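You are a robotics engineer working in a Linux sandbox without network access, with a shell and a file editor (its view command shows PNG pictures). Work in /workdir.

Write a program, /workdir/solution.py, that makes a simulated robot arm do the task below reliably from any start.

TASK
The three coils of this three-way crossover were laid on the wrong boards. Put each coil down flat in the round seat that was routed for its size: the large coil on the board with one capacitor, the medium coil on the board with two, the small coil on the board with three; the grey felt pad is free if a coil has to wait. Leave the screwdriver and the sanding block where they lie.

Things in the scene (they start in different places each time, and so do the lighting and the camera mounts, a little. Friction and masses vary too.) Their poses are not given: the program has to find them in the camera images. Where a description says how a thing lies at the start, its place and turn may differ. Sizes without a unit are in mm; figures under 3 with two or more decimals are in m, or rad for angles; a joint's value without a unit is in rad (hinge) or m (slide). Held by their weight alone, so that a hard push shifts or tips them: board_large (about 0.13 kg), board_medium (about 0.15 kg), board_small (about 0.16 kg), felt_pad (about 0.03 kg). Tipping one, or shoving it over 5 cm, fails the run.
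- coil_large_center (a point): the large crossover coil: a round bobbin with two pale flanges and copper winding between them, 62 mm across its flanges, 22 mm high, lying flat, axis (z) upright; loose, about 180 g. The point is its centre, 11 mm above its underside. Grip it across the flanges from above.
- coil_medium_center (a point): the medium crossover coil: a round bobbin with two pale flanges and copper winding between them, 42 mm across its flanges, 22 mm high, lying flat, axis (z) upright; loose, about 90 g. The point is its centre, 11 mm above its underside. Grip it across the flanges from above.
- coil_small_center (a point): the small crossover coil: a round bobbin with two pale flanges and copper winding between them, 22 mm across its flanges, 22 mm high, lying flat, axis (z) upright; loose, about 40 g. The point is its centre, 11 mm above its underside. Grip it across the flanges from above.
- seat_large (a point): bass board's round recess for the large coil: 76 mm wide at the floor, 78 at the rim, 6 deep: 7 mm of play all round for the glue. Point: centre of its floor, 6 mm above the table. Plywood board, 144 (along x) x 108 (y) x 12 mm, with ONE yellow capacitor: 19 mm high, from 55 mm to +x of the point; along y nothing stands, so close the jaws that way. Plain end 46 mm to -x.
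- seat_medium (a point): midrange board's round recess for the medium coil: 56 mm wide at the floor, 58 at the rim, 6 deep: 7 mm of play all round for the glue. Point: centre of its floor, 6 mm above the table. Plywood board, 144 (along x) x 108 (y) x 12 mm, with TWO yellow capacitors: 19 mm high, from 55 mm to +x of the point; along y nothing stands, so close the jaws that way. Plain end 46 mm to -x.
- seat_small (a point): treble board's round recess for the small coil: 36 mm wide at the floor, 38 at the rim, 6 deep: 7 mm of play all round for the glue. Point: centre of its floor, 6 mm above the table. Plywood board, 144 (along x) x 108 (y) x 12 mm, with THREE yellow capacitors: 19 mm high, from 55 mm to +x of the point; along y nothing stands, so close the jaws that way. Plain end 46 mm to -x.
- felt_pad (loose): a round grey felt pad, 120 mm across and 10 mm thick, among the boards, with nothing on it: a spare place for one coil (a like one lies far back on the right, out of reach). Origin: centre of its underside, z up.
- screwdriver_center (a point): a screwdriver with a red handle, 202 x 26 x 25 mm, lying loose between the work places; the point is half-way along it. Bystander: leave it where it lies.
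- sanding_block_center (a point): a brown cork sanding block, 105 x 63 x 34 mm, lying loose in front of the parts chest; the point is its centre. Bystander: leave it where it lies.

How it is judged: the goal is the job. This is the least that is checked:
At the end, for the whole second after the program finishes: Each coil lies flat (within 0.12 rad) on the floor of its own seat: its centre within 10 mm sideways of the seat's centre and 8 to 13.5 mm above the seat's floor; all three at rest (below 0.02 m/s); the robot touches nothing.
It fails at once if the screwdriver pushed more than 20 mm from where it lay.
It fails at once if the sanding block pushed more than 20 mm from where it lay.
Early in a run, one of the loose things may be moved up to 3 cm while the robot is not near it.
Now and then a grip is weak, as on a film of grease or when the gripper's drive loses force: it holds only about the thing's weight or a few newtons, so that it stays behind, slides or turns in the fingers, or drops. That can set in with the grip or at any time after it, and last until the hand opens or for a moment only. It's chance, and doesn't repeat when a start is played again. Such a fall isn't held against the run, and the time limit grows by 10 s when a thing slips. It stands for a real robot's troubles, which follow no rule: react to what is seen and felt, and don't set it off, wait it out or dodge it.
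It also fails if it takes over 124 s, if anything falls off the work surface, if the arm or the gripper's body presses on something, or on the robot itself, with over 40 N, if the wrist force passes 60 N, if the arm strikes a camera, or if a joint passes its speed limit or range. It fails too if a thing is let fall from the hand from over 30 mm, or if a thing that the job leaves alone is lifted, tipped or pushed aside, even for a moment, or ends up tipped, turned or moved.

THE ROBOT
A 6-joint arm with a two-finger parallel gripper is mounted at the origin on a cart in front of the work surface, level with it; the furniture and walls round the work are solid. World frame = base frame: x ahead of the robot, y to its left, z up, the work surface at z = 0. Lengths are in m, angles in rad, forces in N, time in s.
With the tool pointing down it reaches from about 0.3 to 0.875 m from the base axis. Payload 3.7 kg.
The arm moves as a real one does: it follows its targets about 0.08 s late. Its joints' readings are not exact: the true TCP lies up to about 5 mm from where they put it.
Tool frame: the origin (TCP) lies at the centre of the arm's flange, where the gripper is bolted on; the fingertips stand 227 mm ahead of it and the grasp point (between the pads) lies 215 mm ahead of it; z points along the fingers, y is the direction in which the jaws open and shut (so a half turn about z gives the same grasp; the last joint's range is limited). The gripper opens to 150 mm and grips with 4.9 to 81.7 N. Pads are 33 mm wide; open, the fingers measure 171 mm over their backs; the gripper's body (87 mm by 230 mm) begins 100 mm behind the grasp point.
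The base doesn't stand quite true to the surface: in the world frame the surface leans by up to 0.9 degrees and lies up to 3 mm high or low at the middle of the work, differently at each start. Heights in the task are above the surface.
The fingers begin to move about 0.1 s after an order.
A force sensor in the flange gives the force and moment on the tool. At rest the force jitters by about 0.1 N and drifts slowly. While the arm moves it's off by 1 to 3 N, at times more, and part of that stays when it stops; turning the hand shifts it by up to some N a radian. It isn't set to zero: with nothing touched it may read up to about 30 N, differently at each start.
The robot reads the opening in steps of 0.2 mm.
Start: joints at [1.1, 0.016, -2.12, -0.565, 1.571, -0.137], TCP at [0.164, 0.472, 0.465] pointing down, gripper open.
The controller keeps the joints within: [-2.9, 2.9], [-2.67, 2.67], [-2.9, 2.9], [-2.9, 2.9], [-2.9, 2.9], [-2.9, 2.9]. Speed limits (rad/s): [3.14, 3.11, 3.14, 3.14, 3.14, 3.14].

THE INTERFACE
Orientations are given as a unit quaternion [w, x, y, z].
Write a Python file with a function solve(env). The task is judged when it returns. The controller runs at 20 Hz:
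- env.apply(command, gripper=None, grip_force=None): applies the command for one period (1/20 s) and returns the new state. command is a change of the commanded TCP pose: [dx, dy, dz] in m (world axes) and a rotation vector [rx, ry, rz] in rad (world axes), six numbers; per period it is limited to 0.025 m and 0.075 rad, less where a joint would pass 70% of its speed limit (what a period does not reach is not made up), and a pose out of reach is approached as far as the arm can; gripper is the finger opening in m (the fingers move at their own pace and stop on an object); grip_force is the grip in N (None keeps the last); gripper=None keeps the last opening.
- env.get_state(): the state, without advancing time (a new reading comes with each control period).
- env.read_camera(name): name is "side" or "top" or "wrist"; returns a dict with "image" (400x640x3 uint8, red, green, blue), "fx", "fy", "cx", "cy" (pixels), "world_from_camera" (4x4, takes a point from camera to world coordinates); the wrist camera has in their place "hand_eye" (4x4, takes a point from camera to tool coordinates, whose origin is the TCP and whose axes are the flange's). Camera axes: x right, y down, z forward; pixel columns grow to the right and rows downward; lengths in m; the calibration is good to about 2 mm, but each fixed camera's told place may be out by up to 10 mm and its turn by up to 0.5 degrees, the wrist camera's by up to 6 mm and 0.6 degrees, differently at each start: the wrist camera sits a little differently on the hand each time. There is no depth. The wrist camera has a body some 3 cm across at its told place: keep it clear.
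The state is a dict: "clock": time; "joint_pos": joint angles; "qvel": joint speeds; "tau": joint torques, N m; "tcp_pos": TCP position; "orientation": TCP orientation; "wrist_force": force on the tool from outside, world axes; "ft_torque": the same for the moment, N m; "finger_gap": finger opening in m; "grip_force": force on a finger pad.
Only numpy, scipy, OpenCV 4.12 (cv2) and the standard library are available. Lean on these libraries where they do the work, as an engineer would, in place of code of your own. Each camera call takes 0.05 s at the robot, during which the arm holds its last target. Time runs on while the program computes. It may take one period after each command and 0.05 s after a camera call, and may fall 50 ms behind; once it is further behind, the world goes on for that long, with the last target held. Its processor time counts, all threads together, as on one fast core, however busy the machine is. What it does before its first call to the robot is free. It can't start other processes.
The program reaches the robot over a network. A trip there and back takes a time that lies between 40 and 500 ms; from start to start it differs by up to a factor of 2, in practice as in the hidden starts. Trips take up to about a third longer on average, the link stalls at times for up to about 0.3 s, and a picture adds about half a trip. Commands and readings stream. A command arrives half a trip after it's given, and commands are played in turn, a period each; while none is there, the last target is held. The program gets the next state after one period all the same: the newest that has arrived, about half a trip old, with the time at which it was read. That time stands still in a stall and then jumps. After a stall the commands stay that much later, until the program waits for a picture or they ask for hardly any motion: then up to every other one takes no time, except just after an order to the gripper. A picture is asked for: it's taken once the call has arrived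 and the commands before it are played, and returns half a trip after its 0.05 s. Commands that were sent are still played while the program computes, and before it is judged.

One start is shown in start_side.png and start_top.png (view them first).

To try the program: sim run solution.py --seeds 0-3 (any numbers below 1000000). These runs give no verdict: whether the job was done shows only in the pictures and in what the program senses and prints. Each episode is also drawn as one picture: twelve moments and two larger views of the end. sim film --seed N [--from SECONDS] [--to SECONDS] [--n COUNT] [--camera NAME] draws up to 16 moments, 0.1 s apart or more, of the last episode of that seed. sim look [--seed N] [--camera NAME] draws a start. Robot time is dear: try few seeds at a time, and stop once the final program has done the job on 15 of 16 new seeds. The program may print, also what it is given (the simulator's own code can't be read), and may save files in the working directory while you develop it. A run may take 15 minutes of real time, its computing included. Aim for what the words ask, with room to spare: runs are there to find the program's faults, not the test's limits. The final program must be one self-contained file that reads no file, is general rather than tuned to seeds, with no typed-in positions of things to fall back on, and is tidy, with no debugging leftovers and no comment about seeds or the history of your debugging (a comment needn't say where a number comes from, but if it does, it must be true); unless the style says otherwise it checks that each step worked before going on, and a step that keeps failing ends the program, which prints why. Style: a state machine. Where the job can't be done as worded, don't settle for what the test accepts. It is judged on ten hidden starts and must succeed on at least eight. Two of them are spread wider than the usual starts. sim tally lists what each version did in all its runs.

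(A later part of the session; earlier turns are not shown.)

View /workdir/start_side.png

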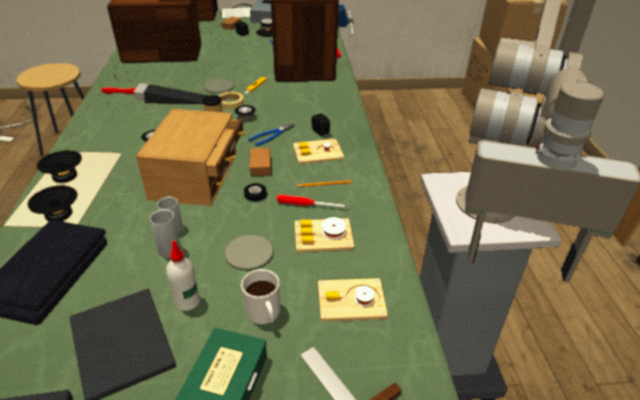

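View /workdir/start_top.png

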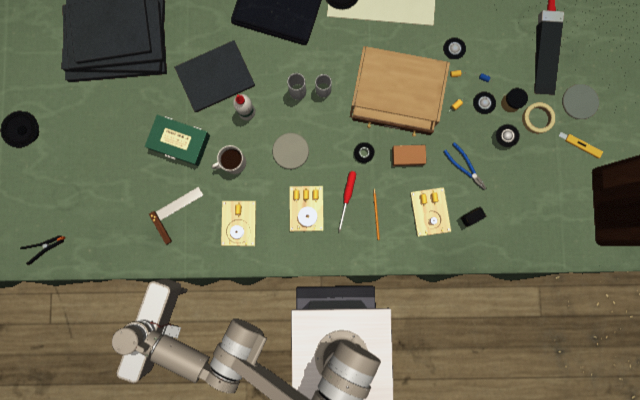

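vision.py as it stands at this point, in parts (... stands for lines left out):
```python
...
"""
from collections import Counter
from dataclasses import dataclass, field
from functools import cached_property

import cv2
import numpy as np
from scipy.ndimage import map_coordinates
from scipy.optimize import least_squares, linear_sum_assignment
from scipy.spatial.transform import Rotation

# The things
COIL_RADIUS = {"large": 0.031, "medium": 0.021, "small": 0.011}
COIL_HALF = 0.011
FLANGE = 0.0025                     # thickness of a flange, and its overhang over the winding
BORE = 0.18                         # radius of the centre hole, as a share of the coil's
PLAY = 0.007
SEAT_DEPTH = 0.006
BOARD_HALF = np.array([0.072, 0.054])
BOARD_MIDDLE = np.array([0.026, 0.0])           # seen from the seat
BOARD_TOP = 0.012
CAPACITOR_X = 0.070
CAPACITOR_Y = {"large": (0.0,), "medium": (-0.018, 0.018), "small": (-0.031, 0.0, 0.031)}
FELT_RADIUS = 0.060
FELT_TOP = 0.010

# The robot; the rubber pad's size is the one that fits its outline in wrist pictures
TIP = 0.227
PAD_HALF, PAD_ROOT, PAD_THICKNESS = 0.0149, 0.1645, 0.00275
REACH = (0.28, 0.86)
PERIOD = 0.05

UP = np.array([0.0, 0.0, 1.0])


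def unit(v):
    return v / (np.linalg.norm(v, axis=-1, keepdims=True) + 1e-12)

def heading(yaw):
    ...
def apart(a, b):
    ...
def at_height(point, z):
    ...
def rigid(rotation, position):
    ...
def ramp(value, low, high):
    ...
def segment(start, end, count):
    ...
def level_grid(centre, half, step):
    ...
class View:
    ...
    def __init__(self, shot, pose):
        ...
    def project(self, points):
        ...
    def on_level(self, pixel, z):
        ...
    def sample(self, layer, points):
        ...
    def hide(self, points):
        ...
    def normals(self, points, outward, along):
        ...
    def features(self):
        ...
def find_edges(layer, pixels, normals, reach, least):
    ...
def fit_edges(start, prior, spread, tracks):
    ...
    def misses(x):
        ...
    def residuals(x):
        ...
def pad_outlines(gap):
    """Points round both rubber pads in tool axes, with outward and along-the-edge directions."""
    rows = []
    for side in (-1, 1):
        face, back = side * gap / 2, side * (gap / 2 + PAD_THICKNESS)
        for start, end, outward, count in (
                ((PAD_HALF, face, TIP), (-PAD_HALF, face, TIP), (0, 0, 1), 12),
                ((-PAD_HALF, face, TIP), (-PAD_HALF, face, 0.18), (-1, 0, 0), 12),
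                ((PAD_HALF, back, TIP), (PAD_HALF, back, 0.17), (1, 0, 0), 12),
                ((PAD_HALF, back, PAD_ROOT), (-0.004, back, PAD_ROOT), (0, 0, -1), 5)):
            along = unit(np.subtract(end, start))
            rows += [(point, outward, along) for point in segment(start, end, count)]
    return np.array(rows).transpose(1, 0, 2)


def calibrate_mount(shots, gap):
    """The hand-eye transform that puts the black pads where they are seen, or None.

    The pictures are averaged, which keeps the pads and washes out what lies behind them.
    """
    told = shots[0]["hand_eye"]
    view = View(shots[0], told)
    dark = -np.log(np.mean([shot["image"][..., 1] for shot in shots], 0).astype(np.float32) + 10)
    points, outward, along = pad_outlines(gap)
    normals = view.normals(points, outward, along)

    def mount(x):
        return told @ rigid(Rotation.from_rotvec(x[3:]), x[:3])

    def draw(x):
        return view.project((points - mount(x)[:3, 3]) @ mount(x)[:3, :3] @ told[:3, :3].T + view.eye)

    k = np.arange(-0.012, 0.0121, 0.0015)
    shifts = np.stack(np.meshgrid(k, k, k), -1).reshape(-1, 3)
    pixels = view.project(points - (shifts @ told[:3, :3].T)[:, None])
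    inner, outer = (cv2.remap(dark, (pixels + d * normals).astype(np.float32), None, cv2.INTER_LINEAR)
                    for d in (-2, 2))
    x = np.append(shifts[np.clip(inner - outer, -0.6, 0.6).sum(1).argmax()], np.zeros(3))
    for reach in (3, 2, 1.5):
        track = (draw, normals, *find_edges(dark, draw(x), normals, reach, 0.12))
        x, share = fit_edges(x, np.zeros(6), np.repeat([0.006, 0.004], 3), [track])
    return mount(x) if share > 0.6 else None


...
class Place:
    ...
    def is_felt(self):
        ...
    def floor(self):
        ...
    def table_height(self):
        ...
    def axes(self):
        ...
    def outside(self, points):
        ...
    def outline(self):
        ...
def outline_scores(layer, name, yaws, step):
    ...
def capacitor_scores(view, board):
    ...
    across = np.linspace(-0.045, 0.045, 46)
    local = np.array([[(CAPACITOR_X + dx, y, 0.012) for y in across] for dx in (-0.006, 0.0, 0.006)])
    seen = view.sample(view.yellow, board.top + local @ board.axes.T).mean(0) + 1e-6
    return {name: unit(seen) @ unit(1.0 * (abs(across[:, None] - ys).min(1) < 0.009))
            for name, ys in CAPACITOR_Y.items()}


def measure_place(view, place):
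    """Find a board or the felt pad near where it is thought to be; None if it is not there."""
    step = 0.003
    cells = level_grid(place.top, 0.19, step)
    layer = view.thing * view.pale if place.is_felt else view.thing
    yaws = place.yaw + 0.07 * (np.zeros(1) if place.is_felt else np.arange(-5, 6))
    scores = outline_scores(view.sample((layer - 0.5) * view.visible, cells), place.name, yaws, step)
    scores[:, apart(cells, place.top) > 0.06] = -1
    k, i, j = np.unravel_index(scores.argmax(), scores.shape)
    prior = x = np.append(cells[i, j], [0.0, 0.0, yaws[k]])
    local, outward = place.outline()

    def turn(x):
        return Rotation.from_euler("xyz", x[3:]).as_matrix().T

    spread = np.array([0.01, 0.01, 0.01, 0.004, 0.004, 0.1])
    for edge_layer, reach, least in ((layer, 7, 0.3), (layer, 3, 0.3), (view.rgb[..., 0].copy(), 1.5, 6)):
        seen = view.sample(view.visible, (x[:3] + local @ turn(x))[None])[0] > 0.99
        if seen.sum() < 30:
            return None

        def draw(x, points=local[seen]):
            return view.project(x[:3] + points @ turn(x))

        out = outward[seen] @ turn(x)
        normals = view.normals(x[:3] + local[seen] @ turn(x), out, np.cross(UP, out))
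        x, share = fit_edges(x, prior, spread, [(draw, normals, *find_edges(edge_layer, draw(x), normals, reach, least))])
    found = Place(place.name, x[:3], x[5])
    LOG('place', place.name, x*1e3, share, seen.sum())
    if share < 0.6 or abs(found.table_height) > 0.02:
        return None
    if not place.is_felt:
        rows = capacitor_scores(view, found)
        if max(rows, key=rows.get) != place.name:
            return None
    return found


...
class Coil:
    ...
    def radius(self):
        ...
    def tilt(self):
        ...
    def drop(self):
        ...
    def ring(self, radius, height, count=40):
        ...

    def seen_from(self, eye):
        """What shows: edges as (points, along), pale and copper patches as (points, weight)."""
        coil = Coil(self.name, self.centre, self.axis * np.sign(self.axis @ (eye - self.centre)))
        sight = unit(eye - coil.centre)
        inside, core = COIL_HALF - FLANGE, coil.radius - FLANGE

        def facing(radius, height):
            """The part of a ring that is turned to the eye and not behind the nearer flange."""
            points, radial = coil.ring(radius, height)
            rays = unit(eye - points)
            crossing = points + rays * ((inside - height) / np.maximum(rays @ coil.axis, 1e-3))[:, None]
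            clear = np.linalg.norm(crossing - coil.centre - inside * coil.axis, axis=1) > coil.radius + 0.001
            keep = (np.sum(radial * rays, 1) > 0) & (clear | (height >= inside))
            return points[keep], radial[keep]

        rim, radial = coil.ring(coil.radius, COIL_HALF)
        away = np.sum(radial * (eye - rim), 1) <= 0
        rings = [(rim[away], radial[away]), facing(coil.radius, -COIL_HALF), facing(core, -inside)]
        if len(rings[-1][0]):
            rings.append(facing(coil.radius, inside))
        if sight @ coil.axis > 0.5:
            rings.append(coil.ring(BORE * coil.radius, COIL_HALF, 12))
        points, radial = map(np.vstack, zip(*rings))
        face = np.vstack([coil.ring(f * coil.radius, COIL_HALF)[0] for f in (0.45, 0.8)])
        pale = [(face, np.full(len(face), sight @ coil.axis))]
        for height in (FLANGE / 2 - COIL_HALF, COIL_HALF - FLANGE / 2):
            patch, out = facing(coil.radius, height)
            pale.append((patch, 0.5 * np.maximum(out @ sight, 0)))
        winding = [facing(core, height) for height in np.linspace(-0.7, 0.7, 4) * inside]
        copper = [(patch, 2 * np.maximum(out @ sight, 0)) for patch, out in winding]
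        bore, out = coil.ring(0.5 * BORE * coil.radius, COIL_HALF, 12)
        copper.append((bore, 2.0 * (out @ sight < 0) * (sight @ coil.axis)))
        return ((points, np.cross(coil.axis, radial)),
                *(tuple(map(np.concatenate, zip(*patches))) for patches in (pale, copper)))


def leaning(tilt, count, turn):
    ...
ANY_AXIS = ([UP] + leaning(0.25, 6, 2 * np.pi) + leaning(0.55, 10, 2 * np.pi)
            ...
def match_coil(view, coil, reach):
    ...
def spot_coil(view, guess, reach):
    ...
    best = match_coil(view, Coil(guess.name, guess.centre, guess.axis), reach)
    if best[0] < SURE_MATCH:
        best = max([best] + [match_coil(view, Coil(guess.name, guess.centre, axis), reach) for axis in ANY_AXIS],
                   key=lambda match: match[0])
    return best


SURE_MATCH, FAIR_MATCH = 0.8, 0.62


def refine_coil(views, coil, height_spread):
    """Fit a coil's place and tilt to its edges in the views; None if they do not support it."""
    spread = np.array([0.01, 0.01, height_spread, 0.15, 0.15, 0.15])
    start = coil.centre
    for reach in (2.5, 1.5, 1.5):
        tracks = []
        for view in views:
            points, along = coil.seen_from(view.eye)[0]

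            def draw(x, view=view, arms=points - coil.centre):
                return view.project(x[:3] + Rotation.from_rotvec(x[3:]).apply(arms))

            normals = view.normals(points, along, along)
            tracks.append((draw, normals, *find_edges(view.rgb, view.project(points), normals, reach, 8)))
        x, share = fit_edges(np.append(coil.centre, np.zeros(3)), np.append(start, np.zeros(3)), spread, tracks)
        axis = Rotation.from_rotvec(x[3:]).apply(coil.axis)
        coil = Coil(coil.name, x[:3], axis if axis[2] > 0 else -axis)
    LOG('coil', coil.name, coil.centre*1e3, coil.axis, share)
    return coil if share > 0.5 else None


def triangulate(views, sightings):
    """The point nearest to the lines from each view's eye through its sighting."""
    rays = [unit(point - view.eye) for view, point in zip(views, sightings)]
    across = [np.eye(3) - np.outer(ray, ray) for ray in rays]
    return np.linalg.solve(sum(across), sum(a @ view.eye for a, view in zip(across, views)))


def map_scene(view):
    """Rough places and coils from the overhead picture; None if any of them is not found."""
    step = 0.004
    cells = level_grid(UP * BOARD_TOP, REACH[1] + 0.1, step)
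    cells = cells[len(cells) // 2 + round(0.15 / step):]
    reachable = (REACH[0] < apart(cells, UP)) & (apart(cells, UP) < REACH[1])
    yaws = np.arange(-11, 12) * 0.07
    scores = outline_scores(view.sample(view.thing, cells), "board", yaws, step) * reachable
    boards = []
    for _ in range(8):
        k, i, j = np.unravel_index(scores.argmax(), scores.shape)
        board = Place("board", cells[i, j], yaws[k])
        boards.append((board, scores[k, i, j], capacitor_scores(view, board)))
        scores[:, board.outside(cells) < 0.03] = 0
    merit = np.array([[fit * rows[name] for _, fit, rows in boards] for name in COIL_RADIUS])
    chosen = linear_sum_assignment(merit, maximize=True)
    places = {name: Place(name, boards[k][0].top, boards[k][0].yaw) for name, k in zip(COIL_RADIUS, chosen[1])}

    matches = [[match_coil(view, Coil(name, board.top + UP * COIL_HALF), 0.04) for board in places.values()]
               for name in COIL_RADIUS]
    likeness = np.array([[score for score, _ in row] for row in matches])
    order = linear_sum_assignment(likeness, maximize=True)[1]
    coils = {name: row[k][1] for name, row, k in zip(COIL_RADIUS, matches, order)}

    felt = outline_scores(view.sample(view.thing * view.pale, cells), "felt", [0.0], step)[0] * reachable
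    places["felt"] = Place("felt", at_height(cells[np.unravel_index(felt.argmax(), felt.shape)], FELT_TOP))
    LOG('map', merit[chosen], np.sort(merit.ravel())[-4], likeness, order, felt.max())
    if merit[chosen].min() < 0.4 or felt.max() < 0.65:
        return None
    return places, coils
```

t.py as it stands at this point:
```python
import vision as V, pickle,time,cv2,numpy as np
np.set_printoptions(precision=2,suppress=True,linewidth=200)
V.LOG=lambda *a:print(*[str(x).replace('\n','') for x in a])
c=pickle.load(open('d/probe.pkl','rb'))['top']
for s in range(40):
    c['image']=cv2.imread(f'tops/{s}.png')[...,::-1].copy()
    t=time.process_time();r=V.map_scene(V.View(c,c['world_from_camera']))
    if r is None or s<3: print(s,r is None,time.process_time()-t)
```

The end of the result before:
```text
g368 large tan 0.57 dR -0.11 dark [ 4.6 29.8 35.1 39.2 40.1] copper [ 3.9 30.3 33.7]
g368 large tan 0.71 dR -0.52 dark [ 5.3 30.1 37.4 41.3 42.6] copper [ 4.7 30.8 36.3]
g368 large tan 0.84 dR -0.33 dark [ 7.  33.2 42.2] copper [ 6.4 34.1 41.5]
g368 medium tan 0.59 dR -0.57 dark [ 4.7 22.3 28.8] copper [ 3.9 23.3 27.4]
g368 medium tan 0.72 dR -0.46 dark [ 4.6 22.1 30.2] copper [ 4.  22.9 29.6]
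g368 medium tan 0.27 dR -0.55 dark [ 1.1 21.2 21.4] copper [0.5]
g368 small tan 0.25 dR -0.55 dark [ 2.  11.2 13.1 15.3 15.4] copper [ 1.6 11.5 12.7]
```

```bash
cd /workdir; python3 - <<'E'
s=open('vision.py').read()
s=s.replace("""# The robot; the rubber pad's size is the one that fits its outline in wrist pictures
TIP = 0.227
PAD_HALF, PAD_ROOT, PAD_THICKNESS = 0.0149, 0.1645, 0.00275
REACH = (0.28, 0.86)
PERIOD = 0.05
""","""RIM_INSET = 0.00045                 # a flange looks this much smaller in radius than it is

# The robot; the rubber pad's measures are those of its black outline in wrist pictures
TIP = 0.227
FINGER_HALF, FINGER_THICKNESS = 0.0165, 0.012
PAD_HALF, PAD_ROOT, PAD_END, PAD_THICKNESS = 0.0149, 0.162, 0.2245, 0.00275
REACH = (0.3, 0.86)
PERIOD = 0.05

# How the job is done
TRAVEL_HEIGHT = 0.125               # of the fingertips, with the hand empty
CARRY_HEIGHT = 0.050                # of a carried coil's underside
TRAVEL_SPEED, CARRY_SPEED = 0.35, 0.2
GRIP_DEPTH = 0.002                  # fingertips below the coil's centre: clear of a seat's rim
GRIP_FORCE = 30.0
JAW_ROOM = 0.012                    # between each open finger and the coil
TOUCH_FORCE, CRASH_FORCE = 5.0, 30.0
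SURE_MATCH, FAIR_MATCH = 0.78, 0.62
LEVEL, STEEP = 0.2, 0.75            # tilts that part level, leaning and toppled coils
TRIES = 4
""").replace("FELT_TOP = 0.010\n\n","FELT_TOP = 0.010\n")
s=s.replace("SURE_MATCH, FAIR_MATCH = 0.8, 0.62\n\n\n","")
s=s.replace("face, TIP)","face, PAD_END)").replace("back, TIP)","back, PAD_END)")
s=s.replace("""        inside, core = COIL_HALF - FLANGE, coil.radius - FLANGE
""","""        inside, core, outer = COIL_HALF - FLANGE, coil.radius - FLANGE, coil.radius - RIM_INSET
""")
a=s.index("        def facing");b=s.index("        return ((points, np.cross")
s=s[:a]+s[a:b].replace("> coil.radius + 0.001","> outer + 0.001").replace("ring(coil.radius,","ring(outer,").replace("facing(coil.radius,","facing(outer,")+s[b:]
s=s.replace("    LOG('place', place.name, x*1e3, share, seen.sum())\n","").replace("    LOG('coil', coil.name, coil.centre*1e3, coil.axis, share)\n","")
s=s[:s.index("def map_scene")]
s+='''def coil_in_views(views, guess):
    """A coil's place and tilt from two views of it, or None."""
    score, first = spot_coil(views[0], guess, 0.02)
    other, second = spot_coil(views[1], first, 0.03)
    if min(score, other) < FAIR_MATCH:
        return None
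    centre = triangulate(views, [first.centre, second.centre])
    if abs(centre[2] - guess.centre[2]) > 0.04:
        return None
    options = []
    for axis in (first.axis, second.axis):
        matches = [match_coil(view, Coil(guess.name, centre, axis), 0.006) for view in views]
        options.append((sum(score for score, _ in matches), triangulate(views, [c.centre for _, c in matches]), axis))
    _, centre, axis = max(options, key=lambda option: option[0])
    return refine_coil(views, Coil(guess.name, centre, axis), 0.01)


def copper_spots(view, z):
    """Places at height z where copper shows beside something pale, the largest first."""
    beside = cv2.dilate(view.pale, np.ones((7, 7))) * view.copper * view.visible
    _, _, stats, middles = cv2.connectedComponentsWithStats(cv2.dilate(np.uint8(beside > 0.5), np.ones((7, 7))))
    return [view.on_level(middles[k], z) for k in 1 + np.argsort(-stats[1:, cv2.CC_STAT_AREA])]


# ---------------------------------------------------------------- the table as a whole

class Table:
    """The overhead picture as a level map: what lies where, and where the hand may pass."""
    STEP = 0.004

    def __init__(self, view):
        self.view = view
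        cells = level_grid(UP * BOARD_TOP, REACH[1] + 0.1, self.STEP)
        self.cells = cells[len(cells) // 2 + round(0.15 / self.STEP):]
        self.radii = apart(self.cells, np.zeros(3))
        self.reachable = (REACH[0] - 0.02 < self.radii) & (self.radii < REACH[1])
        self.room = self.headroom = None

    def find_places(self):
        """The three boards, told apart by their capacitors, and the felt pad; None if one is missing."""
        view, cells = self.view, self.cells
        yaws = np.arange(-11, 12) * 0.07
        scores = outline_scores(view.sample(view.thing, cells), "board", yaws, self.STEP) * self.reachable
        boards, merit = [], []
        for _ in range(8):
            k, i, j = np.unravel_index(scores.argmax(), scores.shape)
            boards.append(Place("board", cells[i, j], yaws[k]))
            merit.append([scores[k, i, j] * fit for fit in capacitor_scores(view, boards[-1]).values()])
            scores[:, boards[-1].outside(cells) < 0.03] = 0
        merit = np.transpose(merit)
        chosen = linear_sum_assignment(merit, maximize=True)
        places = {name: Place(name, boards[k].top, boards[k].yaw) for name, k in zip(CAPACITOR_Y, chosen[1])}

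        felt = outline_scores(view.sample(view.thing * view.pale, cells), "felt", [0.0], self.STEP)[0] * self.reachable
        places["felt"] = Place("felt", at_height(cells[np.unravel_index(felt.argmax(), felt.shape)], FELT_TOP))
        return places if merit[chosen].min() > 0.35 and felt.max() > 0.6 else None

    def find_coils(self, places):
        """Which coil lies on which board, and where."""
        matches = [[match_coil(self.view, Coil(name, places[board].top + UP * COIL_HALF), 0.04)
                    for board in CAPACITOR_Y] for name in COIL_RADIUS]
        order = linear_sum_assignment([[score for score, _ in row] for row in matches], maximize=True)[1]
        return {name: row[k][1] for name, row, k in zip(COIL_RADIUS, matches, order)}

    def find_clutter(self, places):
        """Distances to anything at all (room) and to bulky things, which may be tall (headroom)."""
        taken = np.uint8(self.view.sample(self.view.odd, self.cells) > 0.5)
        self.room = distance_transform_edt(1 - taken, self.STEP)
        for place in places.values():
            taken[place.outside(self.cells) < 0.012] = 0
        disc = cv2.getStructuringElement(cv2.MORPH_ELLIPSE, (11, 11))
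        bulky = cv2.morphologyEx(np.uint8(binary_fill_holes(taken)), cv2.MORPH_OPEN, disc)
        bulky[self.cells[..., 0] < REACH[0]] = 0
        self.headroom = distance_transform_edt(1 - bulky, self.STEP)

    def headroom_at(self, points):
        index = (points[..., :2] - self.cells[0, 0, :2]) / self.STEP
        return map_coordinates(self.headroom, np.moveaxis(index, -1, 0), order=1, mode="nearest")

    def detour(self, start, end):
        """A point to pass on a short, low way from start to end that stays clear of bulky things."""
        vias = level_grid((start + end) / 2, 0.2, 0.02).reshape(-1, 3)
        cost = 0.01 * apart(vias, (start + end) / 2)
        for stop in (start, end):
            path = np.linspace(vias, stop, 30)
            danger = np.maximum(0.085 - self.headroom_at(path), 0) + np.maximum(REACH[0] - apart(path, UP), 0)
            cost += apart(vias, stop) * (1 + 200 * danger.mean(0))
        return vias[cost.argmin()]

    def clearing(self, near):
        """A bare spot in easy reach, with room about it for the hand to lean over."""
        merit = (4 * np.minimum(self.room, 0.07) + np.minimum(self.headroom, 0.22)
                 - 0.1 * apart(self.cells, near) - (abs(self.radii - 0.52) > 0.1) - (self.cells[..., 0] < 0.35))
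        return self.cells[np.unravel_index(merit.argmax(), merit.shape)]


# ---------------------------------------------------------------- the arm

class GiveUp(Exception):
    """The job cannot go on; the message says why."""


def hand(yaw, pitch=0.0):
    """The hand pointing down, turned by yaw and leaning by pitch about the jaws' direction."""
    return Rotation.from_euler("xyz", [np.pi, pitch, yaw])


class Arm:
    """Moves the point between the fingertips; `tip` and `rotation` are the commanded pose."""

    def __init__(self, env):
        self.env = env
        self.state = env.get_state()
        self.tip, self.rotation = self.measured()
        self.resting_force = self.state["wrist_force"]
        self.mount = None

    def measured(self):
        rotation = Rotation.from_quat(self.state["orientation"], scalar_first=True)
        return self.state["tcp_pos"] + rotation.apply(TIP * UP), rotation

    @property
    def gap(self):
        return self.state["finger_gap"]

    def step(self, tip=None, rotation=None, **gripper):
        """One control period; returns whether it brought a new reading."""
        tip = self.tip if tip is None else tip
        rotation = self.rotation if rotation is None else rotation
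        shift = tip - rotation.apply(TIP * UP) - self.tip + self.rotation.apply(TIP * UP)
        clock = self.state["clock"]
        self.state = self.env.apply(np.append(shift, (rotation * self.rotation.inv()).as_rotvec()), **gripper)
        self.tip, self.rotation = tip, rotation
        if np.linalg.norm(self.state["wrist_force"] - self.resting_force) > CRASH_FORCE + 15:
            raise GiveUp("the hand ran into something")
        return self.state["clock"] > clock

    def wait_for(self, condition, periods=50):
        """Hold until condition(previous state) is true of a new reading; False if it never is."""
        for _ in range(periods):
            before = self.state
            if self.step() and condition(before):
                return True
        return False

    def settle(self):
        def still(before):
            tip, rotation = self.measured()
            return (np.linalg.norm(tip - self.tip) < 0.003 and (rotation * self.rotation.inv()).magnitude() < 0.01
                    and np.linalg.norm(self.state["tcp_pos"] - before["tcp_pos"]) < 0.0004
                    and abs(self.state["qvel"]).max() < 0.03)
        return self.wait_for(still, 30)

    def move(self, points, rotation=None, speed=TRAVEL_SPEED, while_true=lambda: True):
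        """Go smoothly through the points and come to rest; False if `while_true` cut it short."""
        rotation = self.rotation if rotation is None else rotation
        for _ in range(2):
            corners = np.vstack([self.tip, points])
            run = np.append(0, np.cumsum(np.linalg.norm(np.diff(corners, axis=0), axis=1) + 1e-6))
            start, turn = self.rotation, (rotation * self.rotation.inv()).as_rotvec()
            count = int(max(run[-1] / speed, np.linalg.norm(turn) / 0.8) / PERIOD) + 1
            share = np.linspace(0, 1, count + 1)
            path = np.column_stack([np.interp(share * run[-1], run, c) for c in corners.T] + [share])
            window = np.hanning(11)[1:-1]
            for row in convolve1d(np.pad(path, ((3, 4), (0, 0)), "edge"), window / window.sum(), axis=0, mode="nearest"):
                self.step(row[:3], Rotation.from_rotvec(turn * row[3]) * start)
                if not while_true():
                    return False
            if self.settle():
                return while_true()
            self.tip, self.rotation = self.measured()
            points = corners[-1]
        raise GiveUp("the arm cannot reach a pose it needs")

    def travel(self, point, rotation):
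        """Go to a point with the hand empty, high enough to pass over the clutter."""
        height = max(point[2], TRAVEL_HEIGHT)
        rise = at_height(self.tip, max(self.tip[2], height - 0.01))
        middle = at_height((self.tip + point) / 2, (rise[2] + height) / 2)
        self.move([rise, within_reach(middle), within_reach(at_height(point, height)), within_reach(point)], rotation)

    def feel(self, goal, speed):
        """Creep to a goal, stopping at a touch and easing off it; returns whether it touched.

        The command never runs far ahead of the last reading, which bounds the force
        however late the readings are.
        """
        direction = unit(goal - self.tip)
        rest, sag = self.state["wrist_force"], self.tip - self.measured()[0]

        def pressed(share):
            return np.linalg.norm(self.state["wrist_force"] - rest) > share * TOUCH_FORCE

        for _ in range(300):
            lead = (self.tip - sag - self.measured()[0]) @ direction
            left = (goal - self.tip) @ direction
            if pressed(1.0):
                for _ in range(2):
                    self.wait_for(lambda before: True)
                if pressed(0.7):
                    self.step(self.tip - direction * max(0.0, (self.tip - self.measured()[0]) @ direction))
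                    return True
            elif left < 1e-5 and lead < 0.0012:
                return False
            else:
                self.step(self.tip + direction * np.clip(min(left, 0.0035 - lead), 0, speed * PERIOD))
        raise GiveUp("the arm does not follow its commands")

    def open(self, gap, wait=True):
        self.step(gripper=gap)
        if wait and not self.wait_for(lambda before: abs(self.gap - gap) < 0.002):
            raise GiveUp("the fingers do not open")

    def close(self):
        wide = self.gap
        self.step(gripper=0.0, grip_force=GRIP_FORCE)
        self.wait_for(lambda before: self.gap < wide - 0.002 and before["finger_gap"] - self.gap < 0.0003)
        self.wait_for(lambda before: self.state["grip_force"] > 0.7 * GRIP_FORCE, 6)

    def look(self):
        """A wrist picture, with the parts that the hand hides marked."""
        shot = self.env.read_camera("wrist")
        self.state = self.env.get_state()
        rotation, flange = self.measured()[1], self.state["tcp_pos"]
        view = View(shot, rigid(rotation, flange) @ (shot["hand_eye"] if self.mount is None else self.mount))
        for side in (-1, 1):
            finger = [(x, side * (self.gap / 2 + y), z) for z, thick in ((TIP + 0.003, 0.014), (0.11, 0.03))
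                      for x in (-0.02, 0.02) for y in (-0.002, thick)]
            view.hide(flange + rotation.apply(finger))
        view.hide(flange + rotation.apply([(x, y, 0.115) for x in (0.022, -0.1) for y in (-0.2, 0.2)]))
        return view


def within_reach(point):
    radius = np.hypot(*point[:2])
    return np.append(point[:2] * np.clip(radius, *REACH) / radius, point[2])


# ---------------------------------------------------------------- the job

class Job:
    """The state machine: each state is a method that returns the next one, or None when done."""

    def __init__(self, env):
        self.env, self.arm = env, Arm(env)
        self.table = None
        self.places, self.coils = {}, {}
        self.measured = set()           # places that the wrist camera has measured
        self.seated = set()             # coils seen lying in their own seats
        self.setbacks = Counter()
        self.name = None                # the coil being worked on,
        self.goal = None                # the name of the place it is bound for,
        self.grip = None                # the hand's yaw and pitch for gripping it,
        self.held = None                # and how it sits in the hand, seen from the fingertips
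        self.pad_shots = []

    def run(self):
        state = self.survey
        while state:
            state = state()

    def retry(self, why, state):
        """Count a setback and go on with `state`, unless the same one keeps coming back."""
        why = f"{self.name} coil: {why}" if self.name else why
        print(f"{self.arm.state['clock']:.1f} s: {why}")
        self.setbacks[why] += 1
        if self.setbacks[why] >= TRIES:
            raise GiveUp(f"{why} ({TRIES} times)")
        return state

    # -- what is known

    @property
    def coil(self):
        return self.coils[self.name]

    def table_height(self, point):
        known = [self.places[name] for name in self.measured if name != "felt"]
        return min(known, key=lambda place: apart(place.top, point)).table_height if known else 0.0

    def place_under(self, coil):
        place = min(self.places.values(), key=lambda place: apart(place.top, coil.centre))
        return place if apart(place.top, coil.centre) < 0.06 else None

    def remeasure(self, view, place):
        found = measure_place(view, place)
        if found:
            self.places[place.name] = found
            self.measured.add(place.name)
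        return found

    def is_free(self, place, name):
        """Whether the named coil and the fingers round it have room in a place."""
        return all(apart(other.centre, self.places[place].top) > other.radius + COIL_RADIUS[name] + 0.025
                   for other in self.coils.values() if other.name != name)

    def lies_in_seat(self, coil):
        offset = coil.centre - self.places[coil.name].floor - UP * COIL_HALF
        return np.hypot(*offset[:2]) < PLAY - 0.0025 and abs(offset[2]) < 0.004 and coil.tilt < LEVEL

    def holding(self):
        return abs(self.arm.gap - 2 * self.coil.radius) < 0.004

    def carry_height(self, *points):
        """Height of the fingertips that keeps the held coil above the low things near the points."""
        return max(map(self.table_height, points)) + CARRY_HEIGHT + COIL_HALF - GRIP_DEPTH

    def look_at_held(self):
        """Take a picture and update from it how the coil sits in the hand."""
        view = self.arm.look()
        tip, rotation = self.arm.measured()
        expected = Coil(self.name, tip + rotation.apply(self.held.centre), rotation.apply(self.held.axis))
        score, coil = spot_coil(view, expected, 0.012)
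        coil = refine_coil([view], coil, 0.0005) if score > FAIR_MATCH else None
        if coil:
            self.held = Coil(self.name, rotation.inv().apply(coil.centre - tip) * [1, 0, 1], rotation.inv().apply(coil.axis))
        shape = coil or expected
        view.hide(np.vstack([shape.ring(shape.radius + 0.003, h)[0] for h in (-COIL_HALF, COIL_HALF)]))
        return view, shape

    def choose_grip(self, views, usual_yaw):
        """Yaw and pitch of the hand: square to a leaning coil, otherwise with the fingers over bare ground."""
        coil = self.coil
        if coil.tilt > LEVEL:
            yaw = np.arctan(coil.axis[1] / (coil.axis[0] + 1e-9))
            pitch = np.copysign(min(coil.tilt, 0.4), coil.axis @ heading(yaw))
            if coil.tilt > 1.4:
                bodies = {p: coil.centre + 0.2 * p * heading(yaw) for p in (pitch, -pitch)}
                pitch = max(bodies, key=lambda p: min(self.table.headroom_at(bodies[p][None])[0], 0.15)
                            - 0.5 * abs(np.hypot(*bodies[p][:2]) - 0.55))
            return yaw, pitch
        yaws = usual_yaw + np.linspace(-1.5, 1.5, 21)
        across = coil.radius + np.linspace(0.004, JAW_ROOM + FINGER_THICKNESS + 0.003, 8)
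        prints = np.array([(x, side * y, -COIL_HALF) for side in (-1, 1) for y in across
                           for x in np.linspace(-1.2, 1.2, 9) * FINGER_HALF])
        points = np.array([coil.centre + Rotation.from_euler("z", yaw).apply(prints) for yaw in yaws])
        on_place = np.any([place.outside(points) < 0.003 for place in self.places.values()], 0)
        blocked = np.min([np.where(on_place, view.sample(np.maximum(view.yellow, view.copper), points),
                                   view.sample(view.odd, points)) + 1 - view.sample(view.visible, points)
                          for view in views], 0)
        for other in self.coils.values():
            if other is not coil:
                blocked = np.maximum(blocked, apart(points, other.centre) < other.radius + 0.003)
        bodies = np.array([[coil.centre + s * heading(yaw + np.pi / 2) for s in (-0.12, 0.12)] for yaw in yaws])
        cost = blocked.mean(1) + 0.08 * abs(yaws - usual_yaw) + 0.02 * (self.table.headroom_at(bodies).min(1) < 0.02)
        return yaws[cost.argmin()], 0.0

    def lost(self, why):
        """The coil is no longer in the fingers: look for it below where it was last felt."""
        tip = self.arm.measured()[0]
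        self.coils[self.name] = Coil(self.name, at_height(tip, self.table_height(tip) + 0.017))
        self.arm.move(self.arm.tip + 0.03 * UP)
        return self.retry(why, self.inspect)

    def let_go(self):
        tip, rotation = self.arm.measured()
        self.coils[self.name] = Coil(self.name, tip + rotation.apply(self.held.centre))
        self.arm.open(2 * (self.coil.radius + JAW_ROOM))

    # -- states

    def survey(self):
        """Map the table from overhead."""
        shot = self.env.read_camera("top")
        self.table = Table(View(shot, shot["world_from_camera"]))
        self.places = self.table.find_places()
        if not self.places:
            return self.retry("the overhead camera does not show three boards and the felt pad", self.survey)
        self.coils = self.table.find_coils(self.places)
        self.table.find_clutter(self.places)
        return self.calibrate

    def calibrate(self):
        """Find how the wrist camera sits on the hand, from two pictures of the open fingers."""
        shots = [self.env.read_camera("wrist")]
        spot = self.places[self.name_to_park()].top if not self.setbacks else self.table.clearing(self.arm.tip)
        self.arm.travel(at_height(spot, 0.16 + 0.03 * sum(self.setbacks.values())), hand(0.0))
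        shots.append(self.env.read_camera("wrist"))
        self.arm.mount = calibrate_mount(shots, self.arm.gap)
        if self.arm.mount is None:
            return self.retry("the wrist camera does not make out the fingers", self.calibrate)
        return self.plan

    def name_to_park(self):
        """Of the coils still to move, the one to wait on the felt: not far to carry, and not apt to topple."""
        felt = self.places["felt"].top

        def cost(name):
            start, seat = self.coils[name].centre, self.places[name].top
            return apart(start, felt) + apart(felt, seat) - apart(start, seat) + (name == "small")
        return min((name for name in self.coils if name not in self.seated), key=cost)

    def plan(self):
        """Next, a coil whose seat is free; if there is none, one goes to wait on the felt."""
        waiting = [name for name in self.coils if name not in self.seated]
        if not waiting:
            return None
        ready = [name for name in waiting if self.is_free(name, name)]
        if ready:
            self.name = self.goal = min(ready, key=lambda name: apart(self.coils[name].centre, self.arm.tip))
        else:
            self.name, self.goal = self.name_to_park(), "felt"
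            if not self.is_free("felt", self.name):
                raise GiveUp("neither a seat nor the felt pad is free")
        return self.inspect

    def inspect(self):
        """Measure the coil from two sides, and the place it lies on."""
        arm, coil = self.arm, self.coil
        place = self.place_under(coil)
        yaw = place.yaw if place and not place.is_felt else 0.0
        aside = np.array([-0.03, np.copysign(0.08, 0.05 - coil.centre[1]), 0.0])
        arm.open(2 * (coil.radius + JAW_ROOM), wait=False)
        arm.travel(at_height(coil.centre + aside, TRAVEL_HEIGHT), hand(yaw))
        views = [arm.look()]
        score, coil = spot_coil(views[0], coil, 0.055)
        if score < FAIR_MATCH:
            return self.retry("not where it was expected", self.search)
        roomy = self.table.headroom_at(coil.centre[None])[0] > 0.075
        arm.move(within_reach(at_height(coil.centre, 0.07 if roomy else TRAVEL_HEIGHT)))
        views.append(arm.look())
        place = place and self.remeasure(views[1], place)
        found = coil_in_views(views, coil)
        if not found:
            self.coils[self.name] = coil
            return self.retry("its two pictures do not agree", self.search)
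        self.coils[self.name] = found
        if place and place.name == self.name and self.lies_in_seat(found):
            self.seated.add(self.name)
            return self.plan
        self.grip = self.choose_grip(views, place.yaw if place and not place.is_felt else 0.0)
        return self.grasp

    def search(self):
        """Look for the coil from higher up: first where it was last known, then along the table."""
        last = self.coil.centre
        stands = [within_reach(0.5 * heading(bearing)) for bearing in (-0.6, 0.0, 0.6)]
        for stand in [last] + sorted(stands, key=lambda point: apart(point, last)):
            self.arm.travel(at_height(stand - [0.05, 0, 0], 0.2), hand(0.0))
            view = self.arm.look()
            spots = [spot for spot in copper_spots(view, self.table_height(stand) + 0.017)
                     if REACH[0] - 0.04 < np.hypot(*spot[:2]) < REACH[1]
                     and all(apart(spot, other.centre) > other.radius + 0.004
                             for other in self.coils.values() if other.name != self.name)]
            matches = [spot_coil(view, Coil(self.name, spot), self.coil.radius + 0.006)
                       for spot in sorted(spots, key=lambda spot: apart(spot, last))[:5]]
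            score, coil = max(matches, key=lambda match: match[0], default=(0.0, None))
            if score > FAIR_MATCH + 0.06:
                self.coils[self.name] = coil
                return self.inspect
        raise GiveUp(f"the {self.name} coil is nowhere to be seen within reach")

    def grasp(self):
        """Lower the open fingers round the coil, close them and lift."""
        arm, coil = self.arm, self.coil
        rotation = hand(*self.grip)
        ahead = rotation.apply(UP)
        goal = coil.centre + GRIP_DEPTH * ahead
        if (rotation * arm.rotation.inv()).magnitude() > 0.2:
            arm.move(goal - 0.06 * ahead, rotation)
        arm.move([goal - 0.04 * ahead, goal - 0.019 * ahead], rotation, CARRY_SPEED)
        if arm.feel(goal, 0.025):
            arm.move(arm.tip - 0.001 * ahead)
            if (goal - arm.tip) @ ahead > 0.009:
                arm.move(arm.tip - 0.04 * ahead)
                return self.retry("the fingers met something on the way down", self.inspect)
        tip = arm.measured()[0]
        self.held = Coil(self.name, rotation.inv().apply(coil.centre - tip) * [1, 0, 1], rotation.inv().apply(coil.axis))
        arm.close()
        if not self.holding():
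            arm.open(2 * (coil.radius + JAW_ROOM))
            arm.move(arm.tip - 0.04 * ahead)
            return self.retry("the fingers did not close across its flanges", self.inspect)
        height = max(self.carry_height(tip, self.places[self.goal].top), tip[2] + 0.015)
        if not arm.move(at_height(arm.tip, height), speed=0.12, while_true=self.holding):
            return self.lost("it slipped out on lifting")
        return self.stand_up if coil.tilt > STEEP else self.carry

    def carry_to(self, point, rotation):
        end = at_height(point, self.arm.tip[2])
        return self.arm.move([self.table.detour(self.arm.tip, end), end], rotation, CARRY_SPEED, self.holding)

    def carry(self):
        """Take the coil over its destination, low and round anything bulky."""
        place = self.places[self.goal]
        if not self.carry_to(place.top, hand(place.yaw)):
            return self.lost("it slipped out on the way")
        return self.align

    def align(self):
        """Measure the held coil and its destination in one picture, and bring one over the other."""
        view, coil = self.look_at_held()
        if not self.holding():
            return self.lost("it slipped out on the way")
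        if coil.tilt > 2 * LEVEL:
            return self.retry("it turned in the fingers", self.stand_up)
        place = self.remeasure(view, self.places[self.goal])
        if not place:
            tries = self.setbacks[f"{self.name} coil: its destination is not made out"]
            self.arm.move(at_height(self.places[self.goal].top - [0.03 * (tries + 1), 0, 0], self.arm.tip[2] + 0.01))
            return self.retry("its destination is not made out", self.align)
        if apart(coil.centre, place.top) > (0.03 if place.is_felt else 0.012):
            return self.retry("its destination is not where it was", self.carry)
        return self.set_down

    def set_down(self):
        """Lower the coil until it is felt to stand, and let go."""
        arm, place = self.arm, self.places[self.goal]
        goal = place.floor + UP * COIL_HALF - arm.rotation.apply(self.held.centre)
        doubt = 0.009 if place.is_felt else 0.003
        if not arm.move([goal + 0.03 * UP, goal + (doubt + 0.008) * UP], speed=0.12, while_true=self.holding):
            return self.lost("it slipped out on the way down")
        touched = arm.feel(goal - doubt * UP, 0.015)
        early = touched and arm.measured()[0][2] - goal[2] > doubt + 0.001
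        why = "it came to rest too high"
        if early and self.holding() and not self.setbacks[f"{self.name} coil: {why}"]:
            arm.move(at_height(arm.tip, self.carry_height(arm.tip)), speed=0.12)
            return self.retry(why, self.align)
        self.let_go()
        return self.verify

    def verify(self):
        """Rise, and see that the coil lies where it should."""
        self.arm.move(at_height(self.arm.tip, 0.08))
        view = self.arm.look()
        place = self.remeasure(view, self.places[self.goal])
        score, coil = spot_coil(view, Coil(self.name, at_height(self.coil.centre, self.places[self.goal].floor[2] + COIL_HALF)), 0.02)
        coil = refine_coil([view], coil, 0.0005) if score > FAIR_MATCH else None
        if coil:
            self.coils[self.name] = coil
        if coil and self.goal == "felt" and coil.tilt < LEVEL:
            return self.plan
        if coil and place and self.goal != "felt" and self.lies_in_seat(coil):
            self.seated.add(self.name)
            return self.plan
        return self.retry("it is not seen to lie flat in the middle of its place", self.inspect)

    def stand_up(self):
        """Set a toppled coil on its flange on a bare spot, by leaning the hand over."""
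        arm = self.arm
        spot = self.table.clearing(arm.tip)
        if not self.carry_to(spot, hand(0.0)):
            return self.lost("it slipped out on the way")
        self.look_at_held()
        axis = arm.rotation.apply(self.held.axis)
        lean = np.arctan(axis[0] / (axis[2] + 1e-9))
        if abs(lean) < LEVEL:
            return self.carry
        rotation = hand(0.0, np.clip(-lean, -STEEP, STEEP))
        coil = Coil(self.name, rotation.apply(self.held.centre), rotation.apply(self.held.axis))
        goal = at_height(spot, self.table_height(spot) + coil.drop) - coil.centre
        if not arm.move([at_height(goal, arm.tip[2]), goal + 0.035 * UP], rotation, CARRY_SPEED, self.holding):
            return self.lost("it slipped out on the way down")
        arm.feel(goal - 0.01 * UP, 0.025)
        self.let_go()
        arm.move(arm.tip + 0.05 * UP)
        return self.retry("it had to be stood up", self.inspect)


def solve(env):
    try:
        Job(env).run()
        print("All three coils lie in their seats.")
    except GiveUp as reason:
        print(f"Stopped: {reason}.")
'''
s=s.replace("from scipy.ndimage import map_coordinates","from scipy.ndimage import binary_fill_holes, convolve1d, distance_transform_edt, map_coordinates")
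s=s.replace("spot = self.places[self.name_to_park()].top if","spot = self.coils[self.name_to_park()].centre if").replace("        self.pad_shots = []\n","").replace("CRASH_FORCE + 15","CRASH_FORCE").replace("5.0, 30.0","5.0, 40.0")
open('solution.py','w').write(s)
E
cat > hook.py <<'E'

# ======== development hooks
import pickle, time
np.set_printoptions(precision=1,suppress=True,linewidth=200)
REC=[];J=[None]
def _log(*a): print('%6.2f'%J[0].arm.state['clock'],*a)
def _wrap(name,fmt):
    f=globals()[name]
    def g(*a,**k):
        r=f(*a,**k); _log('   ',name,fmt(r,a)); return r
    globals()[name]=g
_c=lambda c:None if c is None else f"{c.name} {c.centre*1e3} ax {c.axis*100}"
_wrap('spot_coil',lambda r,a:'%.2f'%r[0]+' '+_c(r[1]))
_wrap('refine_coil',lambda r,a:f"{_c(r)} rel {None if r is None or not J[0].place_under(r) else (r.centre-J[0].place_under(r).floor-UP*COIL_HALF)*1e3}")
_wrap('measure_place',lambda r,a:r and f"{r.name} {r.top*1e3} yaw {r.yaw:.2f}")
_wrap('calibrate_mount',lambda r,a:None if r is None else (r-a[0][0]['hand_eye'])[:3,3]*1e3)
_look=Arm.look
def look(self):
    v=_look(self);REC.append(dict(shot=v.shot,pose=v.pose,visible=v.visible,state=self.state));return v
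Arm.look=look
_feel=Arm.feel
def feel(self,goal,speed):
    f0=self.state['wrist_force'];r=_feel(self,goal,speed);_log('    feel',r,'meas-goal',(self.measured()[0]-goal)*1e3,'F',self.state['wrist_force']-f0);return r
Arm.feel=feel
_step=Arm.step;TR=[]
def step(self,*a,**k):
    r=_step(self,*a,**k);s=self.state;TR.append([s['clock'],*self.measured()[0],s['finger_gap'],s['grip_force'],*s['wrist_force'],*self.tip]);return r
Arm.step=step
def run(self):
    J[0]=self;state=self.survey
    try:
        while state:
            _log(state.__name__,self.name,'gap %.1f grip %.1f'%(self.arm.gap*1e3,self.arm.state['grip_force']), np.round(self.grip,2).tolist() if state.__name__=='grasp' else '')
            state=state()
    finally:
        tag='%d'%(abs(TR[0][6])*1e4) if TR else 'x';print('tag',tag)
        pickle.dump(dict(rec=REC,tr=np.array(TR),top=self.table.view.shot),open(f'd/r{tag}.pkl','wb'))
Job.run=run
E
cat > t.py <<'E'
from solution import *
import pickle,time
c=pickle.load(open('d/probe.pkl','rb'))['top'];T=[]
for s in (0,1,4,9,16,20,23,25,27,28,31,38):
    c['image']=cv2.imread(f'tops/{s}.png')[...,::-1].copy()
    t=Table(View(c,c['world_from_camera']));P=t.find_places();t.find_clutter(P)
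    im=t.view.sample(t.view.rgb,t.cells)[...,::-1].astype('u1').copy();im[t.headroom==0]=(255,0,255)
    px=lambda p:((p[:2]-t.cells[0,0,:2])/t.STEP)[::-1].astype(int)
    L=list(P.values())
    for i in range(4):
        for j in range(i):
            v=t.detour(L[i].top,L[j].top);cv2.polylines(im,[np.array([px(L[i].top),px(v),px(L[j].top)])],False,(255,0,0))
    cv2.circle(im,px(t.clearing(L[2].top)),5,(0,255,255),-1)
    T.append(cv2.resize(im[::-1,::-1][:,90:-90],None,fx=1.6,fy=1.6))
cv2.imwrite('m.png',np.vstack([np.hstack(T[i:i+3]) for i in range(0,12,3)]))
E
python3 t.py
```

View /workdir/m.png

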